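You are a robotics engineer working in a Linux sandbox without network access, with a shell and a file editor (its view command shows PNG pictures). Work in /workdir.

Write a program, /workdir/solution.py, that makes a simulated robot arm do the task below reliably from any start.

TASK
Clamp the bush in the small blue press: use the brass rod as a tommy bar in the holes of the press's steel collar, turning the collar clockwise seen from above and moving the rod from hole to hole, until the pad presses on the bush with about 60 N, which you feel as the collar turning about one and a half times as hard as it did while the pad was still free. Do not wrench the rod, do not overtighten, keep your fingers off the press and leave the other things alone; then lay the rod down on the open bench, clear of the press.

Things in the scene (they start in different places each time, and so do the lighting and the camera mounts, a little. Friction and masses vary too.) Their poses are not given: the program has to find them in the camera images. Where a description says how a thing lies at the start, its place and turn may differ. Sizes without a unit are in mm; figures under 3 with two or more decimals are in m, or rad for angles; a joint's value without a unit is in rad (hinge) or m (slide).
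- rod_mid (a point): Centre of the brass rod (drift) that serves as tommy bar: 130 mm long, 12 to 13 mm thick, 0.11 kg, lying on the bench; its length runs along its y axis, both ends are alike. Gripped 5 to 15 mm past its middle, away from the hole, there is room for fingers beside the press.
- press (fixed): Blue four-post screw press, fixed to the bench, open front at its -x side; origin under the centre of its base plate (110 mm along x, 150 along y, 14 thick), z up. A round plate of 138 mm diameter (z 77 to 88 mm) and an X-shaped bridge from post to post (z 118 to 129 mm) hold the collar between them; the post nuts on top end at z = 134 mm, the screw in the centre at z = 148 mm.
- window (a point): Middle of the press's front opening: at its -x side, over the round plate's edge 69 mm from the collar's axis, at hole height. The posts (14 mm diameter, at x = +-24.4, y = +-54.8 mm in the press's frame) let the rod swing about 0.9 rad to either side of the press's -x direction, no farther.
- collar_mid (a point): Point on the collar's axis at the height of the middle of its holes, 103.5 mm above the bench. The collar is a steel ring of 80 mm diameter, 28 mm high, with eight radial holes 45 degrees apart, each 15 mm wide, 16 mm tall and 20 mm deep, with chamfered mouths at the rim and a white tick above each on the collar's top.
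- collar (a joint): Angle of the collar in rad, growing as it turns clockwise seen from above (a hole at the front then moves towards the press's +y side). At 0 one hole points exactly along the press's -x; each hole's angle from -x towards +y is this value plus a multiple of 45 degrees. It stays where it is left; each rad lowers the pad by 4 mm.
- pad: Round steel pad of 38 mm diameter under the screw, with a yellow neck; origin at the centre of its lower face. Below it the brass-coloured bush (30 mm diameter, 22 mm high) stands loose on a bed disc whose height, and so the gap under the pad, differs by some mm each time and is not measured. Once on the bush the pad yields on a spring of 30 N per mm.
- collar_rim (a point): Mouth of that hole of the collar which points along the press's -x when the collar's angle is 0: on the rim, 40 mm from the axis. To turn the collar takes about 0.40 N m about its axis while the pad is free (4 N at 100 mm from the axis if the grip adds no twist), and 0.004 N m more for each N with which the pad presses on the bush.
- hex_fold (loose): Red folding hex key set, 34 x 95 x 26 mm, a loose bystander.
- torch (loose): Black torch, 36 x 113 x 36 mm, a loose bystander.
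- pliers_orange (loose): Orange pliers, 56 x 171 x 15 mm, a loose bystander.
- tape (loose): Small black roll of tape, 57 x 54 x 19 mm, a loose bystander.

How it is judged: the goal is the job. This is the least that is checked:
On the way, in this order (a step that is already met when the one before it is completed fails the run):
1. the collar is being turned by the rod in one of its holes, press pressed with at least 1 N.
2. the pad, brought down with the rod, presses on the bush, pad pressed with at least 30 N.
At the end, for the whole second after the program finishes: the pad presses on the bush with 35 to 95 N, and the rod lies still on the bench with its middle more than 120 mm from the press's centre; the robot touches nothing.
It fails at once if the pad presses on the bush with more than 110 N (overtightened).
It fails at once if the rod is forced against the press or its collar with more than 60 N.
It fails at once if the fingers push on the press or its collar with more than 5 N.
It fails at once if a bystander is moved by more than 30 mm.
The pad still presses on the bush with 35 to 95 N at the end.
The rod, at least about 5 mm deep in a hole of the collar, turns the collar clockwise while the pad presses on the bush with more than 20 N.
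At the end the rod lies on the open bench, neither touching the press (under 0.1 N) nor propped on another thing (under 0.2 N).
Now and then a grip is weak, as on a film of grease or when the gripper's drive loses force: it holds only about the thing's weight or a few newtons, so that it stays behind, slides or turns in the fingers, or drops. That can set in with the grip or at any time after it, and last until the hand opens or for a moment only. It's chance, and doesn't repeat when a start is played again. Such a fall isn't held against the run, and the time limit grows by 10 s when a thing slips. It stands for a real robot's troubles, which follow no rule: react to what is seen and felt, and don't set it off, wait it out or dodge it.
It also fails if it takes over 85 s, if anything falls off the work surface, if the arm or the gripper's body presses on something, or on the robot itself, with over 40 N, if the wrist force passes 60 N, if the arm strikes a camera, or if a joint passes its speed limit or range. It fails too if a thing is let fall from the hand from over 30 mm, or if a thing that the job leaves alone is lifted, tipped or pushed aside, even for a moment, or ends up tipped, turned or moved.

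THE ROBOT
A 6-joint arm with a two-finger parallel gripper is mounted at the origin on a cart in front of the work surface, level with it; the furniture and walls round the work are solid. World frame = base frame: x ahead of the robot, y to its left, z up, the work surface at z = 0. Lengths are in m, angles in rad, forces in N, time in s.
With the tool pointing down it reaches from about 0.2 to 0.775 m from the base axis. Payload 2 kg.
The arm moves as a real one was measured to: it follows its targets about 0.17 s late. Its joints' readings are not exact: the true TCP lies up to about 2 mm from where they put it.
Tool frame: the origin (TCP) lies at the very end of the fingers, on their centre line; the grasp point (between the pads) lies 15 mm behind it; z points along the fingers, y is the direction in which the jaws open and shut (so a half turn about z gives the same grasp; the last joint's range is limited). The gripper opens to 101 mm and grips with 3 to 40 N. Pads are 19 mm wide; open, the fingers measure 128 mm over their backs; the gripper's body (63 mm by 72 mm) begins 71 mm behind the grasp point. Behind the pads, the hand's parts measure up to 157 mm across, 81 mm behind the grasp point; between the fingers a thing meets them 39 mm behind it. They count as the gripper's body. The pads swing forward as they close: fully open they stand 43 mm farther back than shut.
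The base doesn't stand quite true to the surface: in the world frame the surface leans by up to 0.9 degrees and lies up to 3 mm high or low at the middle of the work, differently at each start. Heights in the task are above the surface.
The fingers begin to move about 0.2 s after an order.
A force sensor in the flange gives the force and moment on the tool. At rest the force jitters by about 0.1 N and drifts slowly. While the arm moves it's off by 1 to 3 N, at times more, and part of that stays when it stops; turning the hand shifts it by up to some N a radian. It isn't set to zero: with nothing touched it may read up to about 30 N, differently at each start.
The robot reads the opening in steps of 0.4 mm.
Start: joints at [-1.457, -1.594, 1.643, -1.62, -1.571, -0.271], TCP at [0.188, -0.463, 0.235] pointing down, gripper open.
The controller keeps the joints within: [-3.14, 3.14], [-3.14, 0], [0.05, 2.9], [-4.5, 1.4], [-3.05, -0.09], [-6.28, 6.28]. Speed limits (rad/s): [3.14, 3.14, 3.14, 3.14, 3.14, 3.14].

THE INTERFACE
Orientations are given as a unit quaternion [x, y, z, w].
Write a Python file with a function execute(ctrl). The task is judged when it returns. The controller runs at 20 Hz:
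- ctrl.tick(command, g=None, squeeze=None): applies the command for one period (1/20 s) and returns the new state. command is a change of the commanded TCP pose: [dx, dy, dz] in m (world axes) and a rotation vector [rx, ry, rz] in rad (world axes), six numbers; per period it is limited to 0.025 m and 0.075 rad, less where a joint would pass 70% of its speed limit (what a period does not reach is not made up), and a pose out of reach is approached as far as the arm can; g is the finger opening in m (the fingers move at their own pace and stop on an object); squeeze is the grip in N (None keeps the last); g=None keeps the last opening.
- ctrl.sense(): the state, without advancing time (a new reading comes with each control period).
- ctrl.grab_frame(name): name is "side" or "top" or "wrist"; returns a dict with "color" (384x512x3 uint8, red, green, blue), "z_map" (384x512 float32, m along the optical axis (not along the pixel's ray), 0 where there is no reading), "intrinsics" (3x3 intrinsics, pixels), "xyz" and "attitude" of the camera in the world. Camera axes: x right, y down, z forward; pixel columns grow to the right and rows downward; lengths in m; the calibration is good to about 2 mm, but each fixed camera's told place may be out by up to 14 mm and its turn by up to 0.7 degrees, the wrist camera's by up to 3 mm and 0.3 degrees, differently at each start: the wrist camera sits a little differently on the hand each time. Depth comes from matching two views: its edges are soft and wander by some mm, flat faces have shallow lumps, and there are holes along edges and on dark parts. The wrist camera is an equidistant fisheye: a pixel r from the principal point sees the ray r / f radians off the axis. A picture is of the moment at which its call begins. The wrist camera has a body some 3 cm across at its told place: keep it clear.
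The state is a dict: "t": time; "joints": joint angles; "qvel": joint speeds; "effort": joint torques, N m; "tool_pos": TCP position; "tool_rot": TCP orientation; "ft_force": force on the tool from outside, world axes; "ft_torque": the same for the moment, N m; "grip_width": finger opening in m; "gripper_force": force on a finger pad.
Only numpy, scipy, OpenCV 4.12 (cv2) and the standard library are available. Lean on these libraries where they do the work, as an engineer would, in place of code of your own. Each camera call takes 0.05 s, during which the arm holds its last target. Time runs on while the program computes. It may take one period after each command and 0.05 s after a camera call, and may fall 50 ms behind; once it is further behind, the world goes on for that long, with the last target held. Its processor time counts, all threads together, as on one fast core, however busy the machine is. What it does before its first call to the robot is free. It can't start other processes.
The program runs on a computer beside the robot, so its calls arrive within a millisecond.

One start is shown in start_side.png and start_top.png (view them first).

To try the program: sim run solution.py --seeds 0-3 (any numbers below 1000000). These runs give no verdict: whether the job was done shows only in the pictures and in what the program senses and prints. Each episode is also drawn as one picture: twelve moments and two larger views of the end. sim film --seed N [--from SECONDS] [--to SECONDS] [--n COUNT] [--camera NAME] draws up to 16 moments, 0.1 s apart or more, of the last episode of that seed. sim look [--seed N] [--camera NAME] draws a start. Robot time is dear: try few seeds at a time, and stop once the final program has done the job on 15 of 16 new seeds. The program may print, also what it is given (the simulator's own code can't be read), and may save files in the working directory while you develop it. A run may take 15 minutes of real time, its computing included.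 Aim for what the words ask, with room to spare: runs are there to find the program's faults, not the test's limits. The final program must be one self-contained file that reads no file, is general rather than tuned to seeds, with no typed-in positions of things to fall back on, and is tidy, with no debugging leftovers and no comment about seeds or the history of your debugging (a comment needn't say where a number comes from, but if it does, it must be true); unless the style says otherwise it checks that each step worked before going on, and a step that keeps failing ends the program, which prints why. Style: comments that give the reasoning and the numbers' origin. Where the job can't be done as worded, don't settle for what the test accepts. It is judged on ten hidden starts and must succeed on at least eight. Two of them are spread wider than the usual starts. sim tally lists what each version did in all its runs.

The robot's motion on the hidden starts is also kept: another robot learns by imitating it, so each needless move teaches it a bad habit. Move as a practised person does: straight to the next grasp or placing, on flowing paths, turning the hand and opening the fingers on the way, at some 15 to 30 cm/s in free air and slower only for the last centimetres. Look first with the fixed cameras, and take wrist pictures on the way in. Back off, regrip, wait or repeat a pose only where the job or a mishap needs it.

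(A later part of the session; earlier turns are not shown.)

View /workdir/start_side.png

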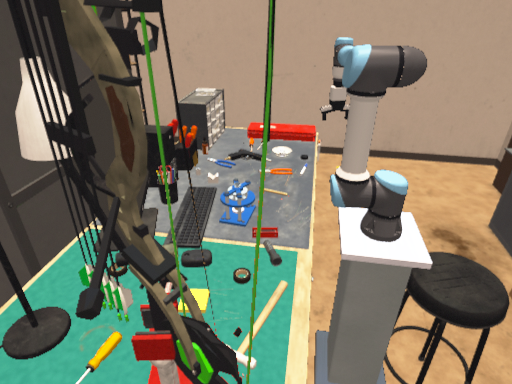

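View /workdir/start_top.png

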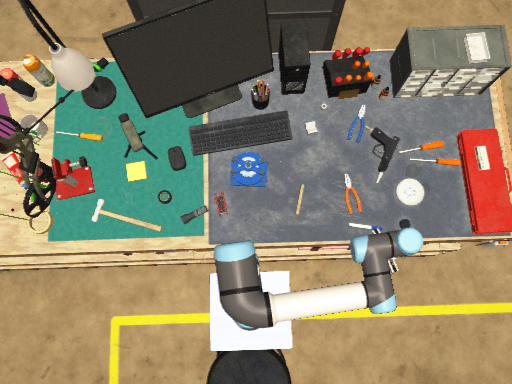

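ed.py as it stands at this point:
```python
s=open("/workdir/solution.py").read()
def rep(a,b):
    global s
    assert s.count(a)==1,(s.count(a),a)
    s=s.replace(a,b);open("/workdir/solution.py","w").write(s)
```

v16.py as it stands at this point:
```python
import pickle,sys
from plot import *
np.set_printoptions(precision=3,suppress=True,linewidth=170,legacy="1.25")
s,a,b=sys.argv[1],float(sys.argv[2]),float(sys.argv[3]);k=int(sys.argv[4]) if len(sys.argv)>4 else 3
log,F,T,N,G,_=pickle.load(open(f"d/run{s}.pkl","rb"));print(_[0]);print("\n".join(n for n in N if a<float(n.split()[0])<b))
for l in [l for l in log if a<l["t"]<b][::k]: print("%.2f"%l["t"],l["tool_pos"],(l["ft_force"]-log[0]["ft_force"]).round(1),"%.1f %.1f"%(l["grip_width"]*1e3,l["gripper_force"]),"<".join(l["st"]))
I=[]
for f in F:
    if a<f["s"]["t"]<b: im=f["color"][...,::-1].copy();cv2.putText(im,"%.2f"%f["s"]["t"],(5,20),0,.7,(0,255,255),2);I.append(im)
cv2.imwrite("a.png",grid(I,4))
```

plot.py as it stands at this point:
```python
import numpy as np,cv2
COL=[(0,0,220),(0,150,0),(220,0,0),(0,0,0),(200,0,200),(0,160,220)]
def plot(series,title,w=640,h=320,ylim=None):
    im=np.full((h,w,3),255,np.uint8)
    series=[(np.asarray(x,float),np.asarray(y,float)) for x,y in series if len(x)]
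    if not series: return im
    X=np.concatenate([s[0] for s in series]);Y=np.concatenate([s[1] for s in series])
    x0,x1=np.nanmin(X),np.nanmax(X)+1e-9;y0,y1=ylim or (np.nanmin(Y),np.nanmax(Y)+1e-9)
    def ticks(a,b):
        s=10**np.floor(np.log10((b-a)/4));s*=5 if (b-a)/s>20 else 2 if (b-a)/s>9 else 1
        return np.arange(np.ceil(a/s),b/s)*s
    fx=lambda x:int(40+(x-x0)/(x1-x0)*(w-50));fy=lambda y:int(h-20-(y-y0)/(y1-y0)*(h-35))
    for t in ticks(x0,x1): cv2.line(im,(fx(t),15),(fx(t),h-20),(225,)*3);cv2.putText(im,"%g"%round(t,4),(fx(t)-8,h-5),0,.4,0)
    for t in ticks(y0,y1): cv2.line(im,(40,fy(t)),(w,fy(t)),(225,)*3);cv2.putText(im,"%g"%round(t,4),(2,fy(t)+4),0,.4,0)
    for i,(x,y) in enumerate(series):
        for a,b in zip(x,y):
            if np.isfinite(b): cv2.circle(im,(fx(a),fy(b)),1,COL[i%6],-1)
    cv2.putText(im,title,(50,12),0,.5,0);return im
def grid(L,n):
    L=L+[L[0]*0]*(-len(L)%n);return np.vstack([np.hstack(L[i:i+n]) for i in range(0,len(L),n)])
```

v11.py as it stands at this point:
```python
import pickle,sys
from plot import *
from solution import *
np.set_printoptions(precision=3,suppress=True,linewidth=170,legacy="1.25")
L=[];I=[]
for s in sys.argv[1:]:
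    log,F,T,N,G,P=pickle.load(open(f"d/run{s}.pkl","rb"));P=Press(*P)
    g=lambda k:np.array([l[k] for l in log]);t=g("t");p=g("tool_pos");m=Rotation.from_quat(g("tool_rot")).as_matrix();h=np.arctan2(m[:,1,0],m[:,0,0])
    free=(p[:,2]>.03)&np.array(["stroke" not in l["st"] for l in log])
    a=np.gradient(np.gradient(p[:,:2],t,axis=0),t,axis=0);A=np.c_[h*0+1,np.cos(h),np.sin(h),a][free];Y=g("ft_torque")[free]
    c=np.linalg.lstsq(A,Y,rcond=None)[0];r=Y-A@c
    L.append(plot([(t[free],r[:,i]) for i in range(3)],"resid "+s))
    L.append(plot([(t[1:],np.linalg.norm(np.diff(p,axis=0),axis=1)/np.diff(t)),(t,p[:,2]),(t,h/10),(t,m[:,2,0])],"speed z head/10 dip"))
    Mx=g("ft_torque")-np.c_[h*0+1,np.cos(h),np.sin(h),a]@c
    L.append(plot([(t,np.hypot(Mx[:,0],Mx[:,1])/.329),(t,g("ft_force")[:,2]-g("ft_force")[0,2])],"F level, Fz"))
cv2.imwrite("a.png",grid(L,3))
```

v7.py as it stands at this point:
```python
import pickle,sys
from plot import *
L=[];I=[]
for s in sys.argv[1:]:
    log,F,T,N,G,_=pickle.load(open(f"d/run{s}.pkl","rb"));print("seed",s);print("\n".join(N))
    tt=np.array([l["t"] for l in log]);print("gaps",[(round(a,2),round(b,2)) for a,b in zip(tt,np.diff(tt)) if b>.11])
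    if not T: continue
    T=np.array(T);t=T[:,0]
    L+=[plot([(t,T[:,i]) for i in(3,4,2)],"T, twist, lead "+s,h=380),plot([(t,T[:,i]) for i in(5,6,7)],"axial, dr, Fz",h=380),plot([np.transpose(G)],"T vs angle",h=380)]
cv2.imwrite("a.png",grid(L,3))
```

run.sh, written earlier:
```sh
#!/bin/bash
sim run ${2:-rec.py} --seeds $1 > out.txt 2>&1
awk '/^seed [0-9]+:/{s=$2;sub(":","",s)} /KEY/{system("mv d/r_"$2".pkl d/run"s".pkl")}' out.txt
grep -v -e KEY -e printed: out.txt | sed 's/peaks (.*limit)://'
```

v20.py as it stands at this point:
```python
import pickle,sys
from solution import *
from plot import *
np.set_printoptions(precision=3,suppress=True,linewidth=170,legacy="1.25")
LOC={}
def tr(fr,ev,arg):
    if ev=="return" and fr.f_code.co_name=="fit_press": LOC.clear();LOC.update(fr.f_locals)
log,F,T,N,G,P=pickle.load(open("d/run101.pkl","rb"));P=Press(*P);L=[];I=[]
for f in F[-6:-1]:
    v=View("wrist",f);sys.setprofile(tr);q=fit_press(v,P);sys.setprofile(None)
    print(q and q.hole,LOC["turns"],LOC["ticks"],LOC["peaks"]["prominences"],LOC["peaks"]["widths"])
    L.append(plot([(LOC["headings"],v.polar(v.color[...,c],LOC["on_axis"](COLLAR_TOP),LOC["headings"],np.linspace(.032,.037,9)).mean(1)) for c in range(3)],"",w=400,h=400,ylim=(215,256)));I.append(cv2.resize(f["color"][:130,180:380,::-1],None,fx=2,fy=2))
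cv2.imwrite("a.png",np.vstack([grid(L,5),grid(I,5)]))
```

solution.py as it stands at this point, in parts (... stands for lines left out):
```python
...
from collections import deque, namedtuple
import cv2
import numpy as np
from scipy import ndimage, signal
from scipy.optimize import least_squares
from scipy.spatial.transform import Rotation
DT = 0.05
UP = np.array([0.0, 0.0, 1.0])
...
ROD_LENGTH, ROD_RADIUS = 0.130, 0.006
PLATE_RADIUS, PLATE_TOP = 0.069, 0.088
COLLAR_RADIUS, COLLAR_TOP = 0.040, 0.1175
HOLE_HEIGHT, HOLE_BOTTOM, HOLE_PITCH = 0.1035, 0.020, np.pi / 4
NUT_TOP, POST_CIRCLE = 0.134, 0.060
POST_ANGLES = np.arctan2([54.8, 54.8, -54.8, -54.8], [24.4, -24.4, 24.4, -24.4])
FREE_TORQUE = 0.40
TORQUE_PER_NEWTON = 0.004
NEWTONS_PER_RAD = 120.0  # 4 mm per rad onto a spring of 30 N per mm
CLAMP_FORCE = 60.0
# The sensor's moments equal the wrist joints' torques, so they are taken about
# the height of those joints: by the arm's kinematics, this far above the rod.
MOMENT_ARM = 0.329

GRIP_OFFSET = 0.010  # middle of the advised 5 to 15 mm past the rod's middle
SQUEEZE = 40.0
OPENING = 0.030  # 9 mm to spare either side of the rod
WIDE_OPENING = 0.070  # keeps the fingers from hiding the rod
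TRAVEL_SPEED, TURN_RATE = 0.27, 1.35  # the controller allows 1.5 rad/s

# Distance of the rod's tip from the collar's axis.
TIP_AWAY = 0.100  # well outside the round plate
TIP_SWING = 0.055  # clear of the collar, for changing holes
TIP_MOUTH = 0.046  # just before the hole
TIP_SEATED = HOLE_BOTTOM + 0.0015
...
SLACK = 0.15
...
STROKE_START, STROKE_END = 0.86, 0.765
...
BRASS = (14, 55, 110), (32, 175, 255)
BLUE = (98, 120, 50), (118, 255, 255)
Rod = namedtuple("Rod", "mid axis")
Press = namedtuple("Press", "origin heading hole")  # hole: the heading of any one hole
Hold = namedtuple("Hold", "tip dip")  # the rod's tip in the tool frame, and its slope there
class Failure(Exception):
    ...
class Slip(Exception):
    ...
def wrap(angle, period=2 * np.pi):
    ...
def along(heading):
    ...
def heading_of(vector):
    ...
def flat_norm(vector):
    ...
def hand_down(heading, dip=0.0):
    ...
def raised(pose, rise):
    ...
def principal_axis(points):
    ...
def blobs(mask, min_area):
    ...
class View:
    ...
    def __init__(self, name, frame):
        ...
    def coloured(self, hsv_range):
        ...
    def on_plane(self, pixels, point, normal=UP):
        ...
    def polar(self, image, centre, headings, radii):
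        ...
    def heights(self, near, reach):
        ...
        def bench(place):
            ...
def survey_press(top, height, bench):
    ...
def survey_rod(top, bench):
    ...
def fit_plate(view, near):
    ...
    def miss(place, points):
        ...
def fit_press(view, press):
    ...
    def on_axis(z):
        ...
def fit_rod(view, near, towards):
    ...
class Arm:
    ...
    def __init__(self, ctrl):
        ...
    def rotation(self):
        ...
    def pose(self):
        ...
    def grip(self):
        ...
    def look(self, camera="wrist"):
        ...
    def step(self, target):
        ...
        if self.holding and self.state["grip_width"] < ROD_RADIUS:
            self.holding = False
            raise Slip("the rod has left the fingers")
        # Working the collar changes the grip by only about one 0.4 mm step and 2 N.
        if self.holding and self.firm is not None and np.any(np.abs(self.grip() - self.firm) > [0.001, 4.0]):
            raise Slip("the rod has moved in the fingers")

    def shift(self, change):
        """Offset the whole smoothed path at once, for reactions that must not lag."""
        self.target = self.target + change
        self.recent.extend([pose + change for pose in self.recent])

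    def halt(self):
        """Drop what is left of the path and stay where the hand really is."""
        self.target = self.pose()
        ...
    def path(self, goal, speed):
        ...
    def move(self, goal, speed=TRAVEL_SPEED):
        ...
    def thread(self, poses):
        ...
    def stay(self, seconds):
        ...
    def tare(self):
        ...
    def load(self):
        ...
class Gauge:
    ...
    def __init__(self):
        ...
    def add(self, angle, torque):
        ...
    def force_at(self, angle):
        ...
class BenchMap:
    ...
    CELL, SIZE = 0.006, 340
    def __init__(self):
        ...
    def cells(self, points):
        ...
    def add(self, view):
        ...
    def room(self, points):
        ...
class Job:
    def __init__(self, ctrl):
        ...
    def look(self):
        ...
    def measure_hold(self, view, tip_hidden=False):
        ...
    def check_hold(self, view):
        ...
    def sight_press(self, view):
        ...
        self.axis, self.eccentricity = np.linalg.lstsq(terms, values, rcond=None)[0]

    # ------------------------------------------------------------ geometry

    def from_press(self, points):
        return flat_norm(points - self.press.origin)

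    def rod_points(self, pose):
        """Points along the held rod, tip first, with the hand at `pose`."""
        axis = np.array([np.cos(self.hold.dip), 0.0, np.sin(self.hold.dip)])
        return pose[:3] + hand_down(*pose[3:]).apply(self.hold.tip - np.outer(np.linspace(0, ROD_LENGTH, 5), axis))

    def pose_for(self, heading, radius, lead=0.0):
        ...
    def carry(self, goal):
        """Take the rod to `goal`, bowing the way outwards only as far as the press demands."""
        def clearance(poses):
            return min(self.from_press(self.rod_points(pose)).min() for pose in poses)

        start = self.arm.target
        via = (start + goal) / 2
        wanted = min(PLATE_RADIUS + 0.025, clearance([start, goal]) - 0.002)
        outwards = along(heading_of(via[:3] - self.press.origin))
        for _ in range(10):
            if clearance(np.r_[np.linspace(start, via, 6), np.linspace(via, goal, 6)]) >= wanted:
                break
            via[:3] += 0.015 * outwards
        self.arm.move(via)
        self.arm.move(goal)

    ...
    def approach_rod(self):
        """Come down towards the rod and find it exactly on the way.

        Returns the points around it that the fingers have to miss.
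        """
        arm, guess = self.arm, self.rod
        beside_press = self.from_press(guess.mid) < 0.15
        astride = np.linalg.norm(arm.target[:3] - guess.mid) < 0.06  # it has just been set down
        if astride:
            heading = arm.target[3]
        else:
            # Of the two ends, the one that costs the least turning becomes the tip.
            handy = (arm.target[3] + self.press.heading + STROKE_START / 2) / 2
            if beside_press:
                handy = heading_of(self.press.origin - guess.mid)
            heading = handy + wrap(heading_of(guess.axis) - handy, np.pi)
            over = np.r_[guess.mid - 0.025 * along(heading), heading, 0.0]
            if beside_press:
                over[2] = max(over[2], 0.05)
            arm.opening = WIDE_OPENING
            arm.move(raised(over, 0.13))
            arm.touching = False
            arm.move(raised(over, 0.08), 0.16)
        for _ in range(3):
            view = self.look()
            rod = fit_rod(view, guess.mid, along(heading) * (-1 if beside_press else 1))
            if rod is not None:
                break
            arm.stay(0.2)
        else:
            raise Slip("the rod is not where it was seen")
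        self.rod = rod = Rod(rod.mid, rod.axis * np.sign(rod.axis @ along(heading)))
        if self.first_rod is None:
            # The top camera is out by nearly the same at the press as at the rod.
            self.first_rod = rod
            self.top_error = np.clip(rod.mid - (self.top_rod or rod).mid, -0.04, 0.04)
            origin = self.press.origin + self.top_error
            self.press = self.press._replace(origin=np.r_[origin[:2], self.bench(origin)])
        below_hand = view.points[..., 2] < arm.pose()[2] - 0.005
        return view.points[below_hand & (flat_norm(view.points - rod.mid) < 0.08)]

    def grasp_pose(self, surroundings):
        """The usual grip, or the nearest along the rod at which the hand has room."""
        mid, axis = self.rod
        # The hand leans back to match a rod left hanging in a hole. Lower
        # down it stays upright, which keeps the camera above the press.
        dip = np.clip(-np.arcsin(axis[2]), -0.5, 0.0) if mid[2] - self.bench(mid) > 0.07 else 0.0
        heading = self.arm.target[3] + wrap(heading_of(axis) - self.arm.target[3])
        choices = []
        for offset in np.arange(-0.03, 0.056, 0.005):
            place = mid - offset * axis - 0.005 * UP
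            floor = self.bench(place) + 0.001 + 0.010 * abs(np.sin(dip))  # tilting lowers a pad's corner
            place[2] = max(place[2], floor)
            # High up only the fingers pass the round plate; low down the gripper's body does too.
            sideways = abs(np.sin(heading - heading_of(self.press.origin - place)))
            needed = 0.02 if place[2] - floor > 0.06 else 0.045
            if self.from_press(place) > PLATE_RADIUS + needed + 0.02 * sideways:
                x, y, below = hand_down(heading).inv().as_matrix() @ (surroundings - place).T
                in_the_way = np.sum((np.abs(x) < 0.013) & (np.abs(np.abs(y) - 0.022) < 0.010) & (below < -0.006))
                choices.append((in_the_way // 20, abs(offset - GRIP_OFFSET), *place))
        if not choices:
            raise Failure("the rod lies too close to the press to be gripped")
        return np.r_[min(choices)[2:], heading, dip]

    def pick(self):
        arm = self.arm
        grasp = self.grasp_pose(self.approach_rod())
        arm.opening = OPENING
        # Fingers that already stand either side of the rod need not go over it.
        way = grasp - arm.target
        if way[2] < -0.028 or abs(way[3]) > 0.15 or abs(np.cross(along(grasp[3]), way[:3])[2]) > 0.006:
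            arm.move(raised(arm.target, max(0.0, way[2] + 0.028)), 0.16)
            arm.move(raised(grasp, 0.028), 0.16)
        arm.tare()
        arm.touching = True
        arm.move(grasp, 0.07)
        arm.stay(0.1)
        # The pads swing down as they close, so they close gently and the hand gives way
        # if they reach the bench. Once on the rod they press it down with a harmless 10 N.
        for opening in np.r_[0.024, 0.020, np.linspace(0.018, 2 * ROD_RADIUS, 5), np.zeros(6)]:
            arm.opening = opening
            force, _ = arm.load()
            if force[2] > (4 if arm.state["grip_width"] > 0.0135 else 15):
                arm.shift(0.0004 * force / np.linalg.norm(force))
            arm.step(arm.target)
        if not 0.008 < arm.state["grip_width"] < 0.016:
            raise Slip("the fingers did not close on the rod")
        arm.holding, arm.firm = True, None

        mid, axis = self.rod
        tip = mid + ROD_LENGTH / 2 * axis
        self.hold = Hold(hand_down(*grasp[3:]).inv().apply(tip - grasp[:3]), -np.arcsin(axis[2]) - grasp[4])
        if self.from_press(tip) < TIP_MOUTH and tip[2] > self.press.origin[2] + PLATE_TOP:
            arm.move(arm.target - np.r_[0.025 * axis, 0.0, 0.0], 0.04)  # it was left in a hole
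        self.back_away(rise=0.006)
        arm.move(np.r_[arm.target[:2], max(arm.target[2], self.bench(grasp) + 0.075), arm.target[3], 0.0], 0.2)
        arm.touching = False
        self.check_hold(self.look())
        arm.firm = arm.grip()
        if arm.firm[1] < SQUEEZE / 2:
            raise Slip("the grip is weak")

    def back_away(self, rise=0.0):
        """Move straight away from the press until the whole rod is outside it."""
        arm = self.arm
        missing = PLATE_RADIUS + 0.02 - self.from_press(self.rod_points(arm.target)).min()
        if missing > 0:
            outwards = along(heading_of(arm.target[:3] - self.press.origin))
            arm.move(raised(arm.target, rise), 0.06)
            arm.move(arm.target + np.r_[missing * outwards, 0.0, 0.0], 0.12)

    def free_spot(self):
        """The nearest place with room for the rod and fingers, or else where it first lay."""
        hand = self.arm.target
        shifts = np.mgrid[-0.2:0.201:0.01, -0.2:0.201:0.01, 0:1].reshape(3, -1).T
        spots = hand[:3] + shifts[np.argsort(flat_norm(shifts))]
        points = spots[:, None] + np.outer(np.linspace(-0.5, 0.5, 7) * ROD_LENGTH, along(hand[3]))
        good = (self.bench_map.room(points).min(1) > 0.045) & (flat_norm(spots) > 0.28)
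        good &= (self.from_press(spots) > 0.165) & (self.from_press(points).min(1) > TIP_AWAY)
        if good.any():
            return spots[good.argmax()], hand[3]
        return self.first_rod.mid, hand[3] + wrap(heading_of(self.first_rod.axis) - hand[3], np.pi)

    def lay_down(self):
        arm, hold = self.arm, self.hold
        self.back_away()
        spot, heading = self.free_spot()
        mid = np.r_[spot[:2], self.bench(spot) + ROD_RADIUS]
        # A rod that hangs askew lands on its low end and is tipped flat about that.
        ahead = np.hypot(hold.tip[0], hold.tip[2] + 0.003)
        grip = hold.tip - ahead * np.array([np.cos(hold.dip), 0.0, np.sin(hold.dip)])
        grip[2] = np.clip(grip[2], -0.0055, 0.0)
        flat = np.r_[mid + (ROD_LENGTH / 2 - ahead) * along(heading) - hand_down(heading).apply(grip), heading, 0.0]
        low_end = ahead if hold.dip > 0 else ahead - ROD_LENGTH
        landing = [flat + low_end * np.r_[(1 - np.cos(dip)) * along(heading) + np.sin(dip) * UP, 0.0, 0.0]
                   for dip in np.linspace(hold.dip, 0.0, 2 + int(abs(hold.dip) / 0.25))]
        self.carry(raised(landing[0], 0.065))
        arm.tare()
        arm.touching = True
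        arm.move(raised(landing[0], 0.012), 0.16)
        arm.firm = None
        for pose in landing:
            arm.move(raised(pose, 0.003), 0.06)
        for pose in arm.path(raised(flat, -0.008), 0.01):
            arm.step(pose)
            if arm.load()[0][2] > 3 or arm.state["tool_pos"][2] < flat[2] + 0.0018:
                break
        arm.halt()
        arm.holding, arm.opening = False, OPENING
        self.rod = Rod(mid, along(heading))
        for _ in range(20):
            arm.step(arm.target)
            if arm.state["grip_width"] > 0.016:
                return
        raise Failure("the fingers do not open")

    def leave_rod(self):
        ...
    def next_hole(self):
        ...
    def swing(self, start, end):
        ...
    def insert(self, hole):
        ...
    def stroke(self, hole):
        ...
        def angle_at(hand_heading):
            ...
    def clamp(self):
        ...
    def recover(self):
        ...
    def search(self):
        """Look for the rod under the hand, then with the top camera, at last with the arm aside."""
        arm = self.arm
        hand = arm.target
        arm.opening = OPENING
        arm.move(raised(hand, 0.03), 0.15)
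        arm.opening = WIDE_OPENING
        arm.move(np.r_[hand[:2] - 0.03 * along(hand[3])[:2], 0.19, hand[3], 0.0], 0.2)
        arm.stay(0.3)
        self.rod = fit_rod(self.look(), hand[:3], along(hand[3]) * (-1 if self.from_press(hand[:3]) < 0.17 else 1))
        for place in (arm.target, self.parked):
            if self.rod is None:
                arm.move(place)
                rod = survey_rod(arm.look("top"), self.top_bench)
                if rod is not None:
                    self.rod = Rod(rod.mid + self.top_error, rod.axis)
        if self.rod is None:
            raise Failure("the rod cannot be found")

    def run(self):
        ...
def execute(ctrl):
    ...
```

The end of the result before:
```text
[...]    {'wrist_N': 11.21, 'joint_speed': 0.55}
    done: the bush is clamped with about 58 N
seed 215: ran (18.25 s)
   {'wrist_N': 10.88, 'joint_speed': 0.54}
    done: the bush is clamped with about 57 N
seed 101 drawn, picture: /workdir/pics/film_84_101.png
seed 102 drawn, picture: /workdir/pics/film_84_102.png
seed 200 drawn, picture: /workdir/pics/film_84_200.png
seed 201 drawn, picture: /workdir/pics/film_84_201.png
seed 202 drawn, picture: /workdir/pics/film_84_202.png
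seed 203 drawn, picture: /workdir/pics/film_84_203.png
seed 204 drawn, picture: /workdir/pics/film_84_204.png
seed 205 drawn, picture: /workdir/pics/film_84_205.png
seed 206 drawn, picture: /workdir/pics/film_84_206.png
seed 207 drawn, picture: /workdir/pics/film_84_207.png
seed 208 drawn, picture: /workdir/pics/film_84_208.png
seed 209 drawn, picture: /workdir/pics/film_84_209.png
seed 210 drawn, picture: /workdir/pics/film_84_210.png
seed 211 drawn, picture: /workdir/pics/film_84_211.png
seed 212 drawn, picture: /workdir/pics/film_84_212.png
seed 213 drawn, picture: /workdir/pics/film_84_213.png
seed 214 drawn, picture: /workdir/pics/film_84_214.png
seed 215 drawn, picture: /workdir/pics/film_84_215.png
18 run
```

```bash
cd /workdir; python3 - <<'E'
from ed import rep
rep('''    def shift(self, change):
        """Offset the whole smoothed path at once, for reactions that must not lag."""
''','''    def shift(self, offset):
        """Displace the whole smoothed path at once, for reactions that must not lag."""
        change = np.r_[offset, 0.0, 0.0]
''')
E
./run.sh 102,203 | grep -v drawn; python3 v16.py 203 -1 4 6; cat > v21.py <<'E'
import pickle
from solution import *
log,F,*_=pickle.load(open("d/run203.pkl","rb"))
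top=View("top",F[0]);h,be=top.heights(np.zeros(3),.8);print(survey_press(top,h,be));r=survey_rod(top,be);print(r);print(fit_rod(View("wrist",F[1]),r.mid,np.array([1,0,0])))
E
python3 v21.py
```

View /workdir/a.png

```text
seed 102: ran (18.7 s)
   {'wrist_N': 24.02, 'joint_speed': 0.54}
    done: the bush is clamped with about 57 N
seed 203: ran (3.4 s)
   {'wrist_N': 1.01, 'joint_speed': 0.19}
    stopped: the rod lies too close to the press to be gripped
2 run
[ 0.547 -0.068  0.001]

0.10 [ 0.188 -0.463  0.235] [0. 0. 0.] 100.9 0.0 move<approach_rod<pick
0.40 [ 0.205 -0.446  0.232] [-1.5 -0.2 -0.5] 90.0 0.0 move<approach_rod<pick
0.70 [ 0.256 -0.394  0.223] [ 1.  -1.6 -0.4] 70.1 0.0 move<approach_rod<pick
1.00 [ 0.312 -0.337  0.213] [ 0.2 -0.6 -0.4] 70.1 0.0 move<approach_rod<pick
1.30 [ 0.367 -0.28   0.203] [ 1.3 -1.1  0.3] 70.1 0.0 move<approach_rod<pick
1.60 [ 0.423 -0.223  0.193] [ 1.6 -1.4  0.5] 70.1 0.0 move<approach_rod<pick
1.90 [ 0.475 -0.169  0.181] [ 2.8 -1.4 -0.2] 70.1 0.0 move<approach_rod<pick
Press(origin=array([ 0.54458874, -0.041069  ,  0.00397164]), heading=np.float64(-0.1959852574717923), hole=None)
Rod(mid=array([ 0.51730944, -0.15552249,  0.00952039]), axis=array([-9.74733131e-01,  2.23372613e-01, -4.02529473e-17]))
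Rod(mid=array([ 0.52105598, -0.18309434,  0.00722003]), axis=array([ 0.97671357, -0.21440208,  0.00789605]))
```

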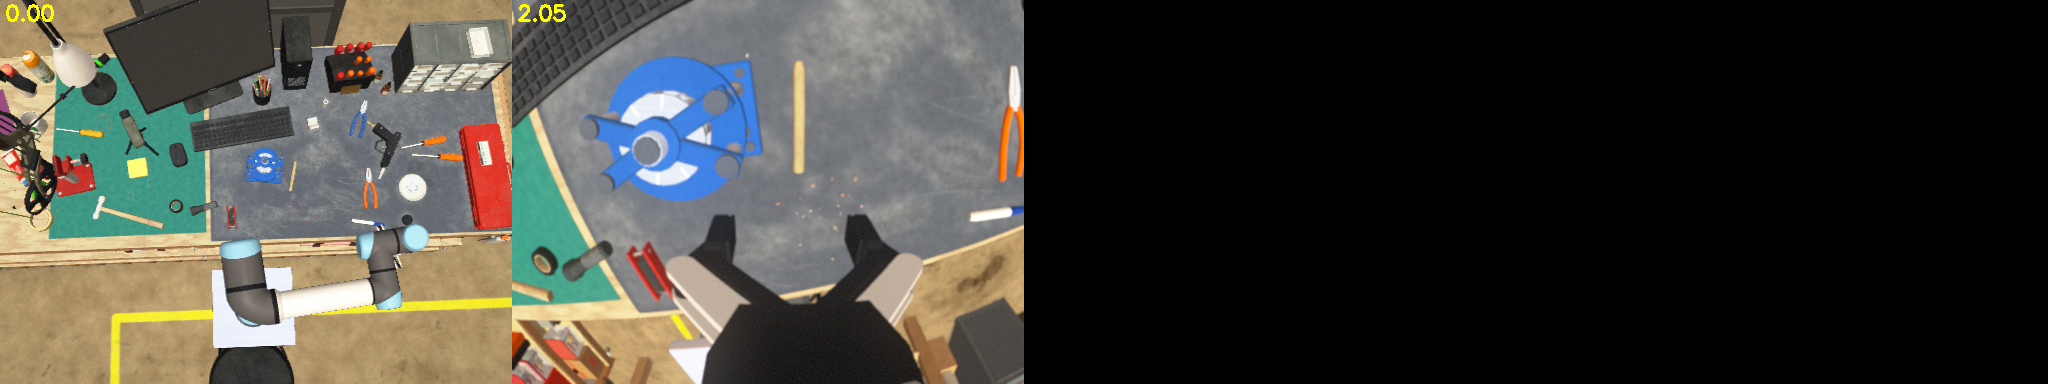

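```bash
cd /workdir; cat > v22.py <<'E'
import pickle
from solution import *
from plot import *
L=[]
s,fr=pickle.load(open("d/s1.pkl","rb"));f0=dict(fr["wrist"],s=s)
E=pickle.load(open("d/e4.pkl","rb"))[1];G=pickle.load(open("d/run102.pkl","rb"))[1]
for f in (f0,G[1],E[2],E[5]):
    v=View("wrist",f);st=f["s"];Q=((v.points-st["tool_pos"])@Rotation.from_quat(st["tool_rot"]).as_matrix())[200:]*1e3
    Q=Q[(Q[...,2]<2)&(abs(Q[...,0])<60)&(abs(Q[...,1])<100)][::4]
    L.append(plot([(Q[:,1],-Q[:,2])],"y %.0f"%(st["grip_width"]*1e3),w=480,h=480));L.append(plot([(Q[:,0],-Q[:,2])],"x",w=480,h=480))
cv2.imwrite("a.png",grid(L,4))
E
python3 v22.py; sim film --seed 102 --from 2 --to 4 --n 4 --camera side
```

View /workdir/a.png

```text
picture: /workdir/pics/part_1_102.png
```

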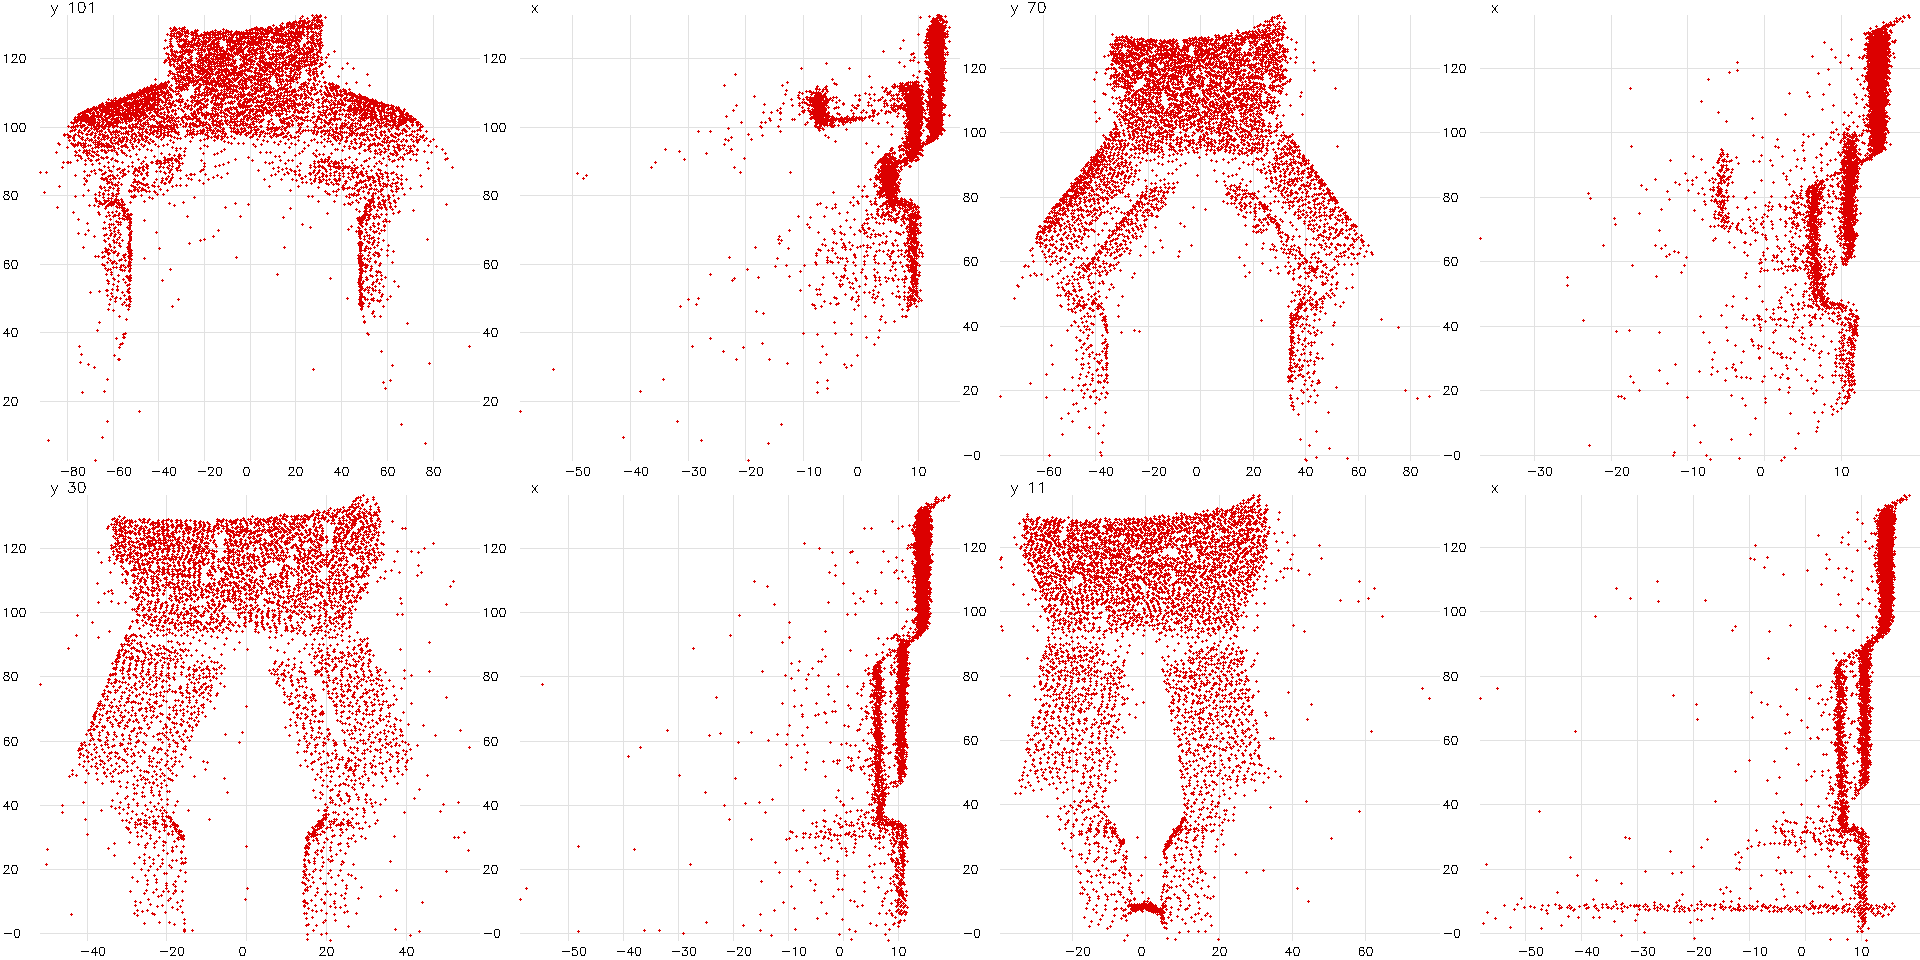

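```bash
cd /workdir; python3 - <<'E'
import ed
from ed import rep
def between(a,b): s=ed.s;i=s.index(a);return s[i:s.index(b,i)]
rep(between("        beside_press = self.from_press(guess.mid)","            if rod is not None:\n                break"),'''        distance, outwards = self.from_press(guess.mid), self.outwards(guess.mid)
        # An end that points into the press may be hidden there, and has to be the tip.
        points_in = distance < 0.15 and abs(guess.axis @ outwards) > 0.5
        if np.linalg.norm(arm.target[:3] - guess.mid) < 0.06:  # it has just been set down
            heading = arm.target[3]
        else:
            # Otherwise the end that costs the least turning becomes the tip.
            handy = (arm.target[3] + self.press.heading + STROKE_START / 2) / 2
            if points_in:
                handy = heading_of(-outwards)
            heading = handy + wrap(heading_of(guess.axis) - handy, np.pi)
            # The guess may be 3 cm out, so near the press the open hand keeps high and wide of it.
            berth = np.clip(0.19 - distance, 0.0, 0.05)
            over = np.r_[guess.mid - 0.025 * along(heading) + berth * outwards, heading, 0.0]
            over[2] = max(over[2], berth)
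            arm.opening = WIDE_OPENING
            arm.move(raised(over, 0.13))
            arm.touching = False
            arm.move(raised(over, 0.08), 0.16)
        for _ in range(3):
            view = self.look()
            rod = fit_rod(view, guess.mid, along(heading) * (-1 if points_in else 1))
''')
rep('''            origin = self.press.origin + self.top_error
''','''            plate = fit_plate(view, self.press.origin + self.top_error) if distance < 0.14 else None
            origin = self.press.origin + self.top_error if plate is None else plate[0]
''')
rep('''            # The top camera is out by nearly the same at the press as at the rod.
''','''            # The top camera is out by nearly the same at the press as at the rod;
            # a press close enough to be in the hand's way shows in this picture too.
''')
rep(between("        for offset in np.arange(-0.03","        arm.tare()\n        arm.touching = True\n        arm.move(grasp"),'''        for offset in np.arange(-0.055, 0.056, 0.005):
            place = mid - offset * axis - 0.005 * UP
            floor = self.bench(place) + 0.001 + 0.010 * abs(np.sin(dip))  # tilting lowers a pad's corner
            place[2] = max(place[2], floor)
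            gap = self.hand_gap(np.r_[place, heading, dip], NARROW_OPENING)
            if gap > 0:
                x, y, below = hand_down(heading).inv().as_matrix() @ (surroundings - place).T
                in_the_way = np.sum((np.abs(x) < 0.013) & (np.abs(np.abs(y) - 0.021) < 0.009) & (below < -0.006))
                choices.append((in_the_way // 20, -min(gap, 0.005), abs(offset - GRIP_OFFSET), *place))
        if not choices:
            raise Failure("the rod lies too close to the press to be gripped")
        return np.r_[min(choices)[3:], heading, dip]

    def pick(self):
        arm = self.arm
        grasp = self.grasp_pose(self.approach_rod())
        cramped = self.hand_gap(grasp, OPENING) < 0.015
        arm.opening = NARROW_OPENING if cramped else OPENING
        # Fingers that already stand either side of the rod need not go over it.
        way = grasp - arm.target
        if way[2] < -0.028 or abs(way[3]) > 0.15 or abs(np.cross(along(grasp[3]), way[:3])[2]) > 0.006:
            arm.move(raised(arm.target, max(0.0, way[2] + 0.028)), 0.16)
            arm.move(raised(grasp, 0.028), 0.16)
''')
rep('''            arm.opening = opening
''','''            arm.opening = min(opening, arm.opening)
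''')
rep("WIDE_OPENING = 0.070","NARROW_OPENING = 0.022  # where the press is close\nWIDE_OPENING = 0.070")
rep('''    def rod_points(self''','''    def outwards(self, place):
        return along(heading_of(place[:3] - self.press.origin))

    def hand_gap(self, pose, opening):
        """Level distance between the hand at `pose` and the round plate's rim."""
        axis = np.abs(hand_down(pose[3]).inv().apply(self.press.origin - pose[:3])[:2])
        # Half sizes of the knuckles, as the wrist camera's depth shows them, and
        # of the gripper's body, which passes above the press when the hand is high.
        boxes = [(0.013, opening / 2 + 0.027)]
        if pose[2] - self.press.origin[2] < 0.06:
            boxes.append((0.0315, 0.036))
        return flat_norm(np.maximum(axis - boxes, 0.0)).min() - PLATE_RADIUS

    def rod_points(self''')
rep('''            return min(self.from_press(self.rod_points(pose)).min() for pose in poses)
''','''            return min(min(self.from_press(self.rod_points(pose)).min() - PLATE_RADIUS,
                           self.hand_gap(pose, 2 * ROD_RADIUS)) for pose in poses)
''')
rep("min(PLATE_RADIUS + 0.025, clearance","min(0.025, clearance")
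rep("along(heading_of(via[:3] - self.press.origin))","self.outwards(via)")
rep('''            outwards = along(heading_of(arm.target[:3] - self.press.origin))
''','');rep("missing * outwards","missing * self.outwards(arm.target)")
rep(between("        good = (self.bench_map","\n    def lay_down"),'''        allowed = (self.from_press(spots) > 0.165) & (self.from_press(points).min(1) > TIP_AWAY)
        room = self.bench_map.room(points).min(1) * allowed * (flat_norm(spots) > 0.28)
        for needed in (0.045, 0.034):  # the open fingers reach 28 mm from the rod's axis
            if room.max() > needed:
                return spots[np.argmax(room > needed)], hand[3]
        mid, axis = self.first_rod
        spot = mid + max(0.0, 0.15 - self.from_press(mid)) * self.outwards(mid)
        return spot, hand[3] + wrap(heading_of(axis) - hand[3], np.pi)
''')
E
cat > sv.py <<'E'
import sys;sys.path.insert(0,"/workdir")
from solution import *
def execute(ctrl):
    j=Job(ctrl);r=j.rod
    print("SV none" if r is None else "SV gap %.3f dist %.3f press %.2f %.2f %.2f rod %.2f %.2f"%(j.hand_gap(np.r_[r.mid,heading_of(r.axis),0],.022),j.from_press(r.mid),*j.press.origin[:2],j.press.heading,*r.mid[:2]))
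E
sim run sv.py --seeds 300-359 | awk '/^seed/{s=$2} /SV|Error/{print s,$0}' > sv.txt; sort -k4 -n sv.txt | head -7; grep -c gap sv.txt; for k in 8 9 10 12 13; do sort -k$k -g sv.txt | sed -n '1p;$p'; done
```

```text
343:     SV gap 0.028 dist 0.145 press 0.49 -0.11 -0.49 rod 0.46 -0.25
354:     SV gap 0.029 dist 0.138 press 0.50 -0.10 0.41 rod 0.40 -0.19
329:     SV gap 0.037 dist 0.152 press 0.54 -0.14 0.07 rod 0.43 -0.25
316:     SV gap 0.073 dist 0.189 press 0.56 0.02 0.18 rod 0.46 -0.14
327:     SV gap 0.074 dist 0.182 press 0.48 -0.04 -0.56 rod 0.42 -0.21
349:     SV gap 0.074 dist 0.184 press 0.54 -0.00 -0.26 rod 0.46 -0.17
333:     SV gap 0.079 dist 0.190 press 0.56 -0.04 -0.06 rod 0.41 -0.17
60
300:     SV gap 0.155 dist 0.262 press 0.48 0.11 -0.07 rod 0.51 -0.15
330:     SV gap 0.302 dist 0.413 press 0.60 0.09 -0.11 rod 0.52 -0.32
329:     SV gap 0.037 dist 0.152 press 0.54 -0.14 0.07 rod 0.43 -0.25
305:     SV gap 0.454 dist 0.560 press 0.52 0.15 0.20 rod 0.42 -0.40
327:     SV gap 0.074 dist 0.182 press 0.48 -0.04 -0.56 rod 0.42 -0.21
301:     SV gap 0.238 dist 0.353 press 0.54 0.05 0.53 rod 0.40 -0.27
307:     SV gap 0.208 dist 0.324 press 0.56 0.00 0.26 rod 0.35 -0.24
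315:     SV gap 0.116 dist 0.233 press 0.49 -0.02 0.28 rod 0.59 -0.23
359:     SV gap 0.345 dist 0.451 press 0.53 0.03 0.26 rod 0.40 -0.41
316:     SV gap 0.073 dist 0.189 press 0.56 0.02 0.18 rod 0.46 -0.14
```

```bash
cd /workdir; ./run.sh 203,343,354,327,301 | grep -v drawn; cat > v23.py <<'E'
import pickle,sys
from solution import *
for s in sys.argv[1:]:
    log,F,T,N,G,P=pickle.load(open(f"d/run{s}.pkl","rb"));j=Job.__new__(Job);j.press=Press(*P);o=[]
    for l in log:
        if ("pick" in l["st"] or "carry" in l["st"]) and l["tool_pos"][2]<.135:
            o.append((round(j.hand_gap(np.r_[l["tool_pos"],heading_of(Rotation.from_quat(l["tool_rot"]).apply([1,0,0])),0],l["grip_width"])*1e3,1),round(l["t"],2),round(l["tool_pos"][2],3),l["grip_width"]))
    print(s,list(map(float,min(o))),[n for n in N if "press" in n][0])
E
python3 v23.py 203 343 354 327 301; python3 v11.py 203 343 354 327 301
```

View /workdir/a.png

```text
seed 203: ran (19.05 s)
   {'wrist_N': 10.87, 'joint_speed': 0.54}
    done: the bush is clamped with about 59 N
seed 343: ran (22.05 s)
   {'wrist_N': 10.97, 'joint_speed': 0.55}
    done: the bush is clamped with about 58 N
seed 354: ran (23.3 s)
   {'wrist_N': 23.76, 'joint_speed': 0.58}
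    16.9 s: the rod does not enter the hole
    stopped: the collar's holes cannot be made out
seed 327: ran (18.8 s)
   {'wrist_N': 11.22, 'joint_speed': 0.56}
    done: the bush is clamped with about 59 N
seed 301: ran (19.95 s)
   {'wrist_N': 10.56, 'joint_speed': 0.53}
    done: the bush is clamped with about 60 N
5 run
203 [16.3, 3.25, 0.01, 0.022125] 5.60   press d=[ 0.4  2.2 -1.1] dhead=0.073 dhole=0.000 hole=0.500 ecc=0.1j
343 [34.2, 5.6, 0.056, 0.010875000000000001] 7.90   press d=[ 4.9  2.7 -1.9] dhead=0.077 dhole=0.000 hole=0.687 ecc=(-0+1.3j)
354 [32.6, 3.1, 0.002, 0.03] 5.85   press d=[3.5 2.4 0.1] dhead=-0.144 dhole=0.000 hole=0.780 ecc=(-0-1.7j)
327 [55.4, 15.0, 0.102, 0.010875000000000001] 5.40   press d=[ 3.2 -0.2 -1.3] dhead=0.243 dhole=0.000 hole=0.424 ecc=-0.9j
301 [56.3, 16.1, 0.093, 0.010875000000000001] 6.15   press d=[-0.2  1.5 -1.1] dhead=-0.122 dhole=0.000 hole=0.207 ecc=0.8j
```

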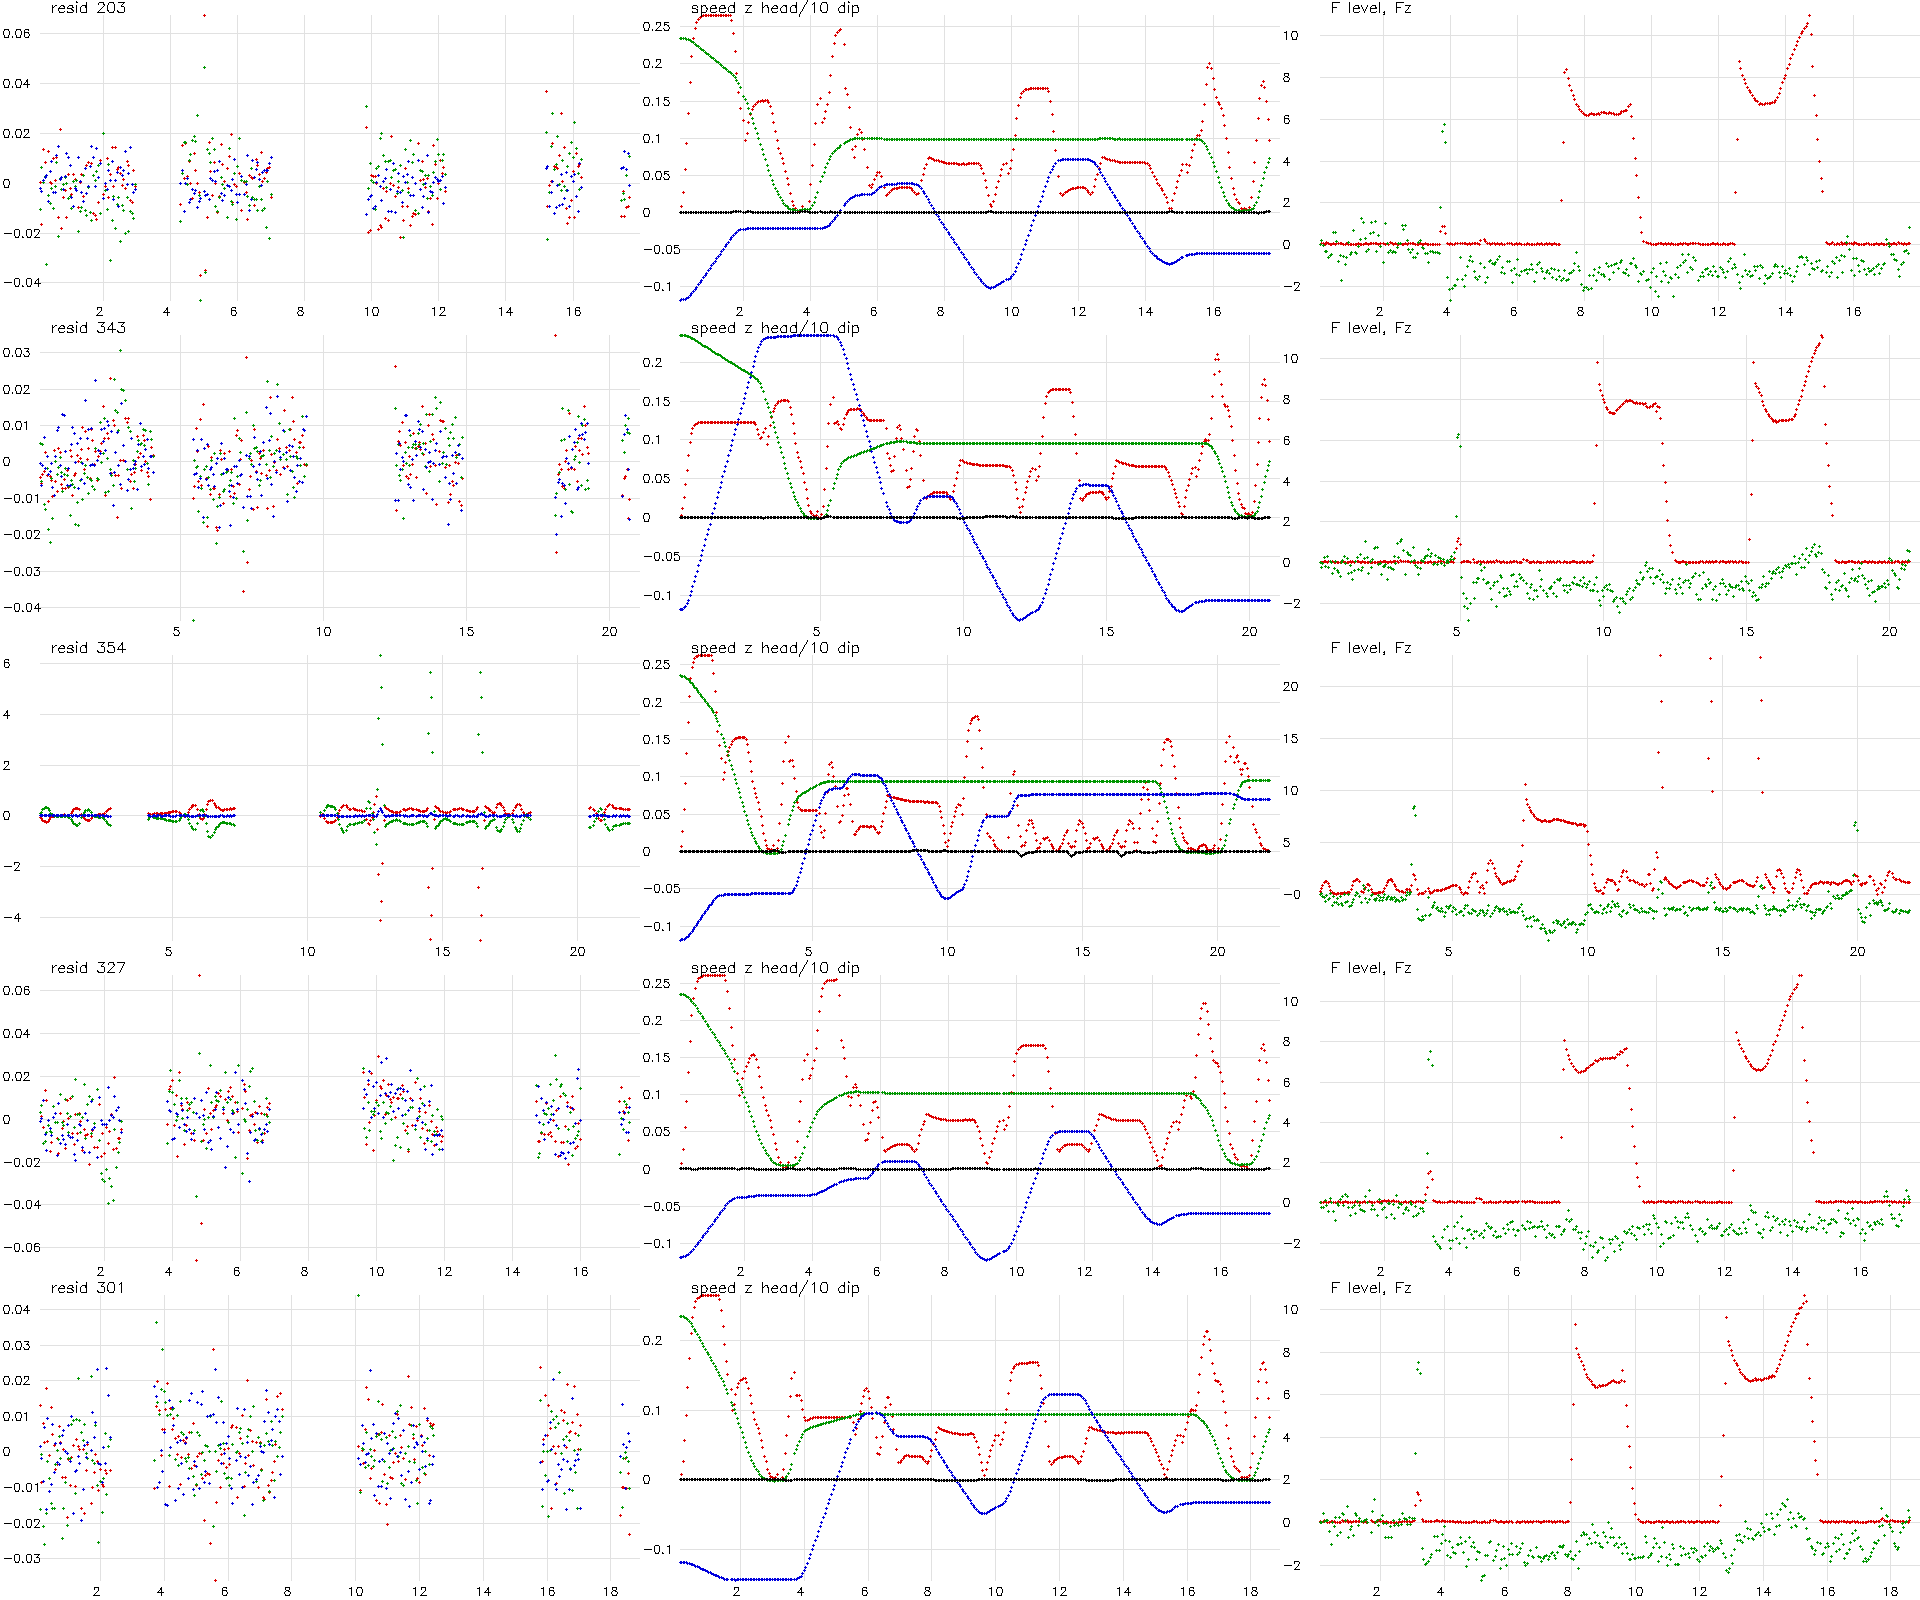

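```bash
cd /workdir; sed -i 's/run101/run354/; s/F\[-6:-1\]/F[4:9]/; s/ylim=(215,256)/ylim=(200,256)/' v20.py; python3 v20.py; python3 v7.py 354 | grep press; python3 v20.py >/dev/null
```

View /workdir/a.png

```text
None [-0.001395966346280808] [1.044] [5.303] [14.814]
0.22759448671109903 [-0.0019488585168385697, -0.0008592455926859088] [0.228 1.032] [3.776 6.186] [11.59  14.951]
0.4727853004443523 [0.0035357252105416848, -0.002974202400992887] [-0.456  0.473  0.614  1.021] [9.255 3.559 3.434 3.451] [11.883 13.095 16.265 16.91 ]
None [0.008219564551898095, -0.0011267742647458334] [-0.472  1.01 ] [6.423 3.763] [12.299 22.147]
None [0.009140589368507257, -0.002201244671141467] [-0.472] [7.716] [13.596]
5.85   press d=[3.5 2.4 0.1] dhead=-0.144 dhole=0.000 hole=0.780 ecc=(-0-1.7j)
6.40   press d=[ 0.4  0.  -0. ] dhead=-0.000 dhole=-0.031 hole=0.749 ecc=(-0.4-1.5j)
10.40   press d=[-0.6 -0.5 -0.3] dhead=0.002 dhole=0.137 hole=0.207 ecc=(0.3-0.4j)
12.10   press d=[0.6 0.3 0.3] dhead=0.003 dhole=0.293 hole=0.496 ecc=(0.3-0.4j)
13.95   press d=[0.  0.1 0. ] dhead=-0.003 dhole=-0.003 hole=0.497 ecc=(0.3-0.5j)
15.80   press d=[ 0. -0.  0.] dhead=-0.000 dhole=0.003 hole=0.500 ecc=(0.3-0.5j)
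```

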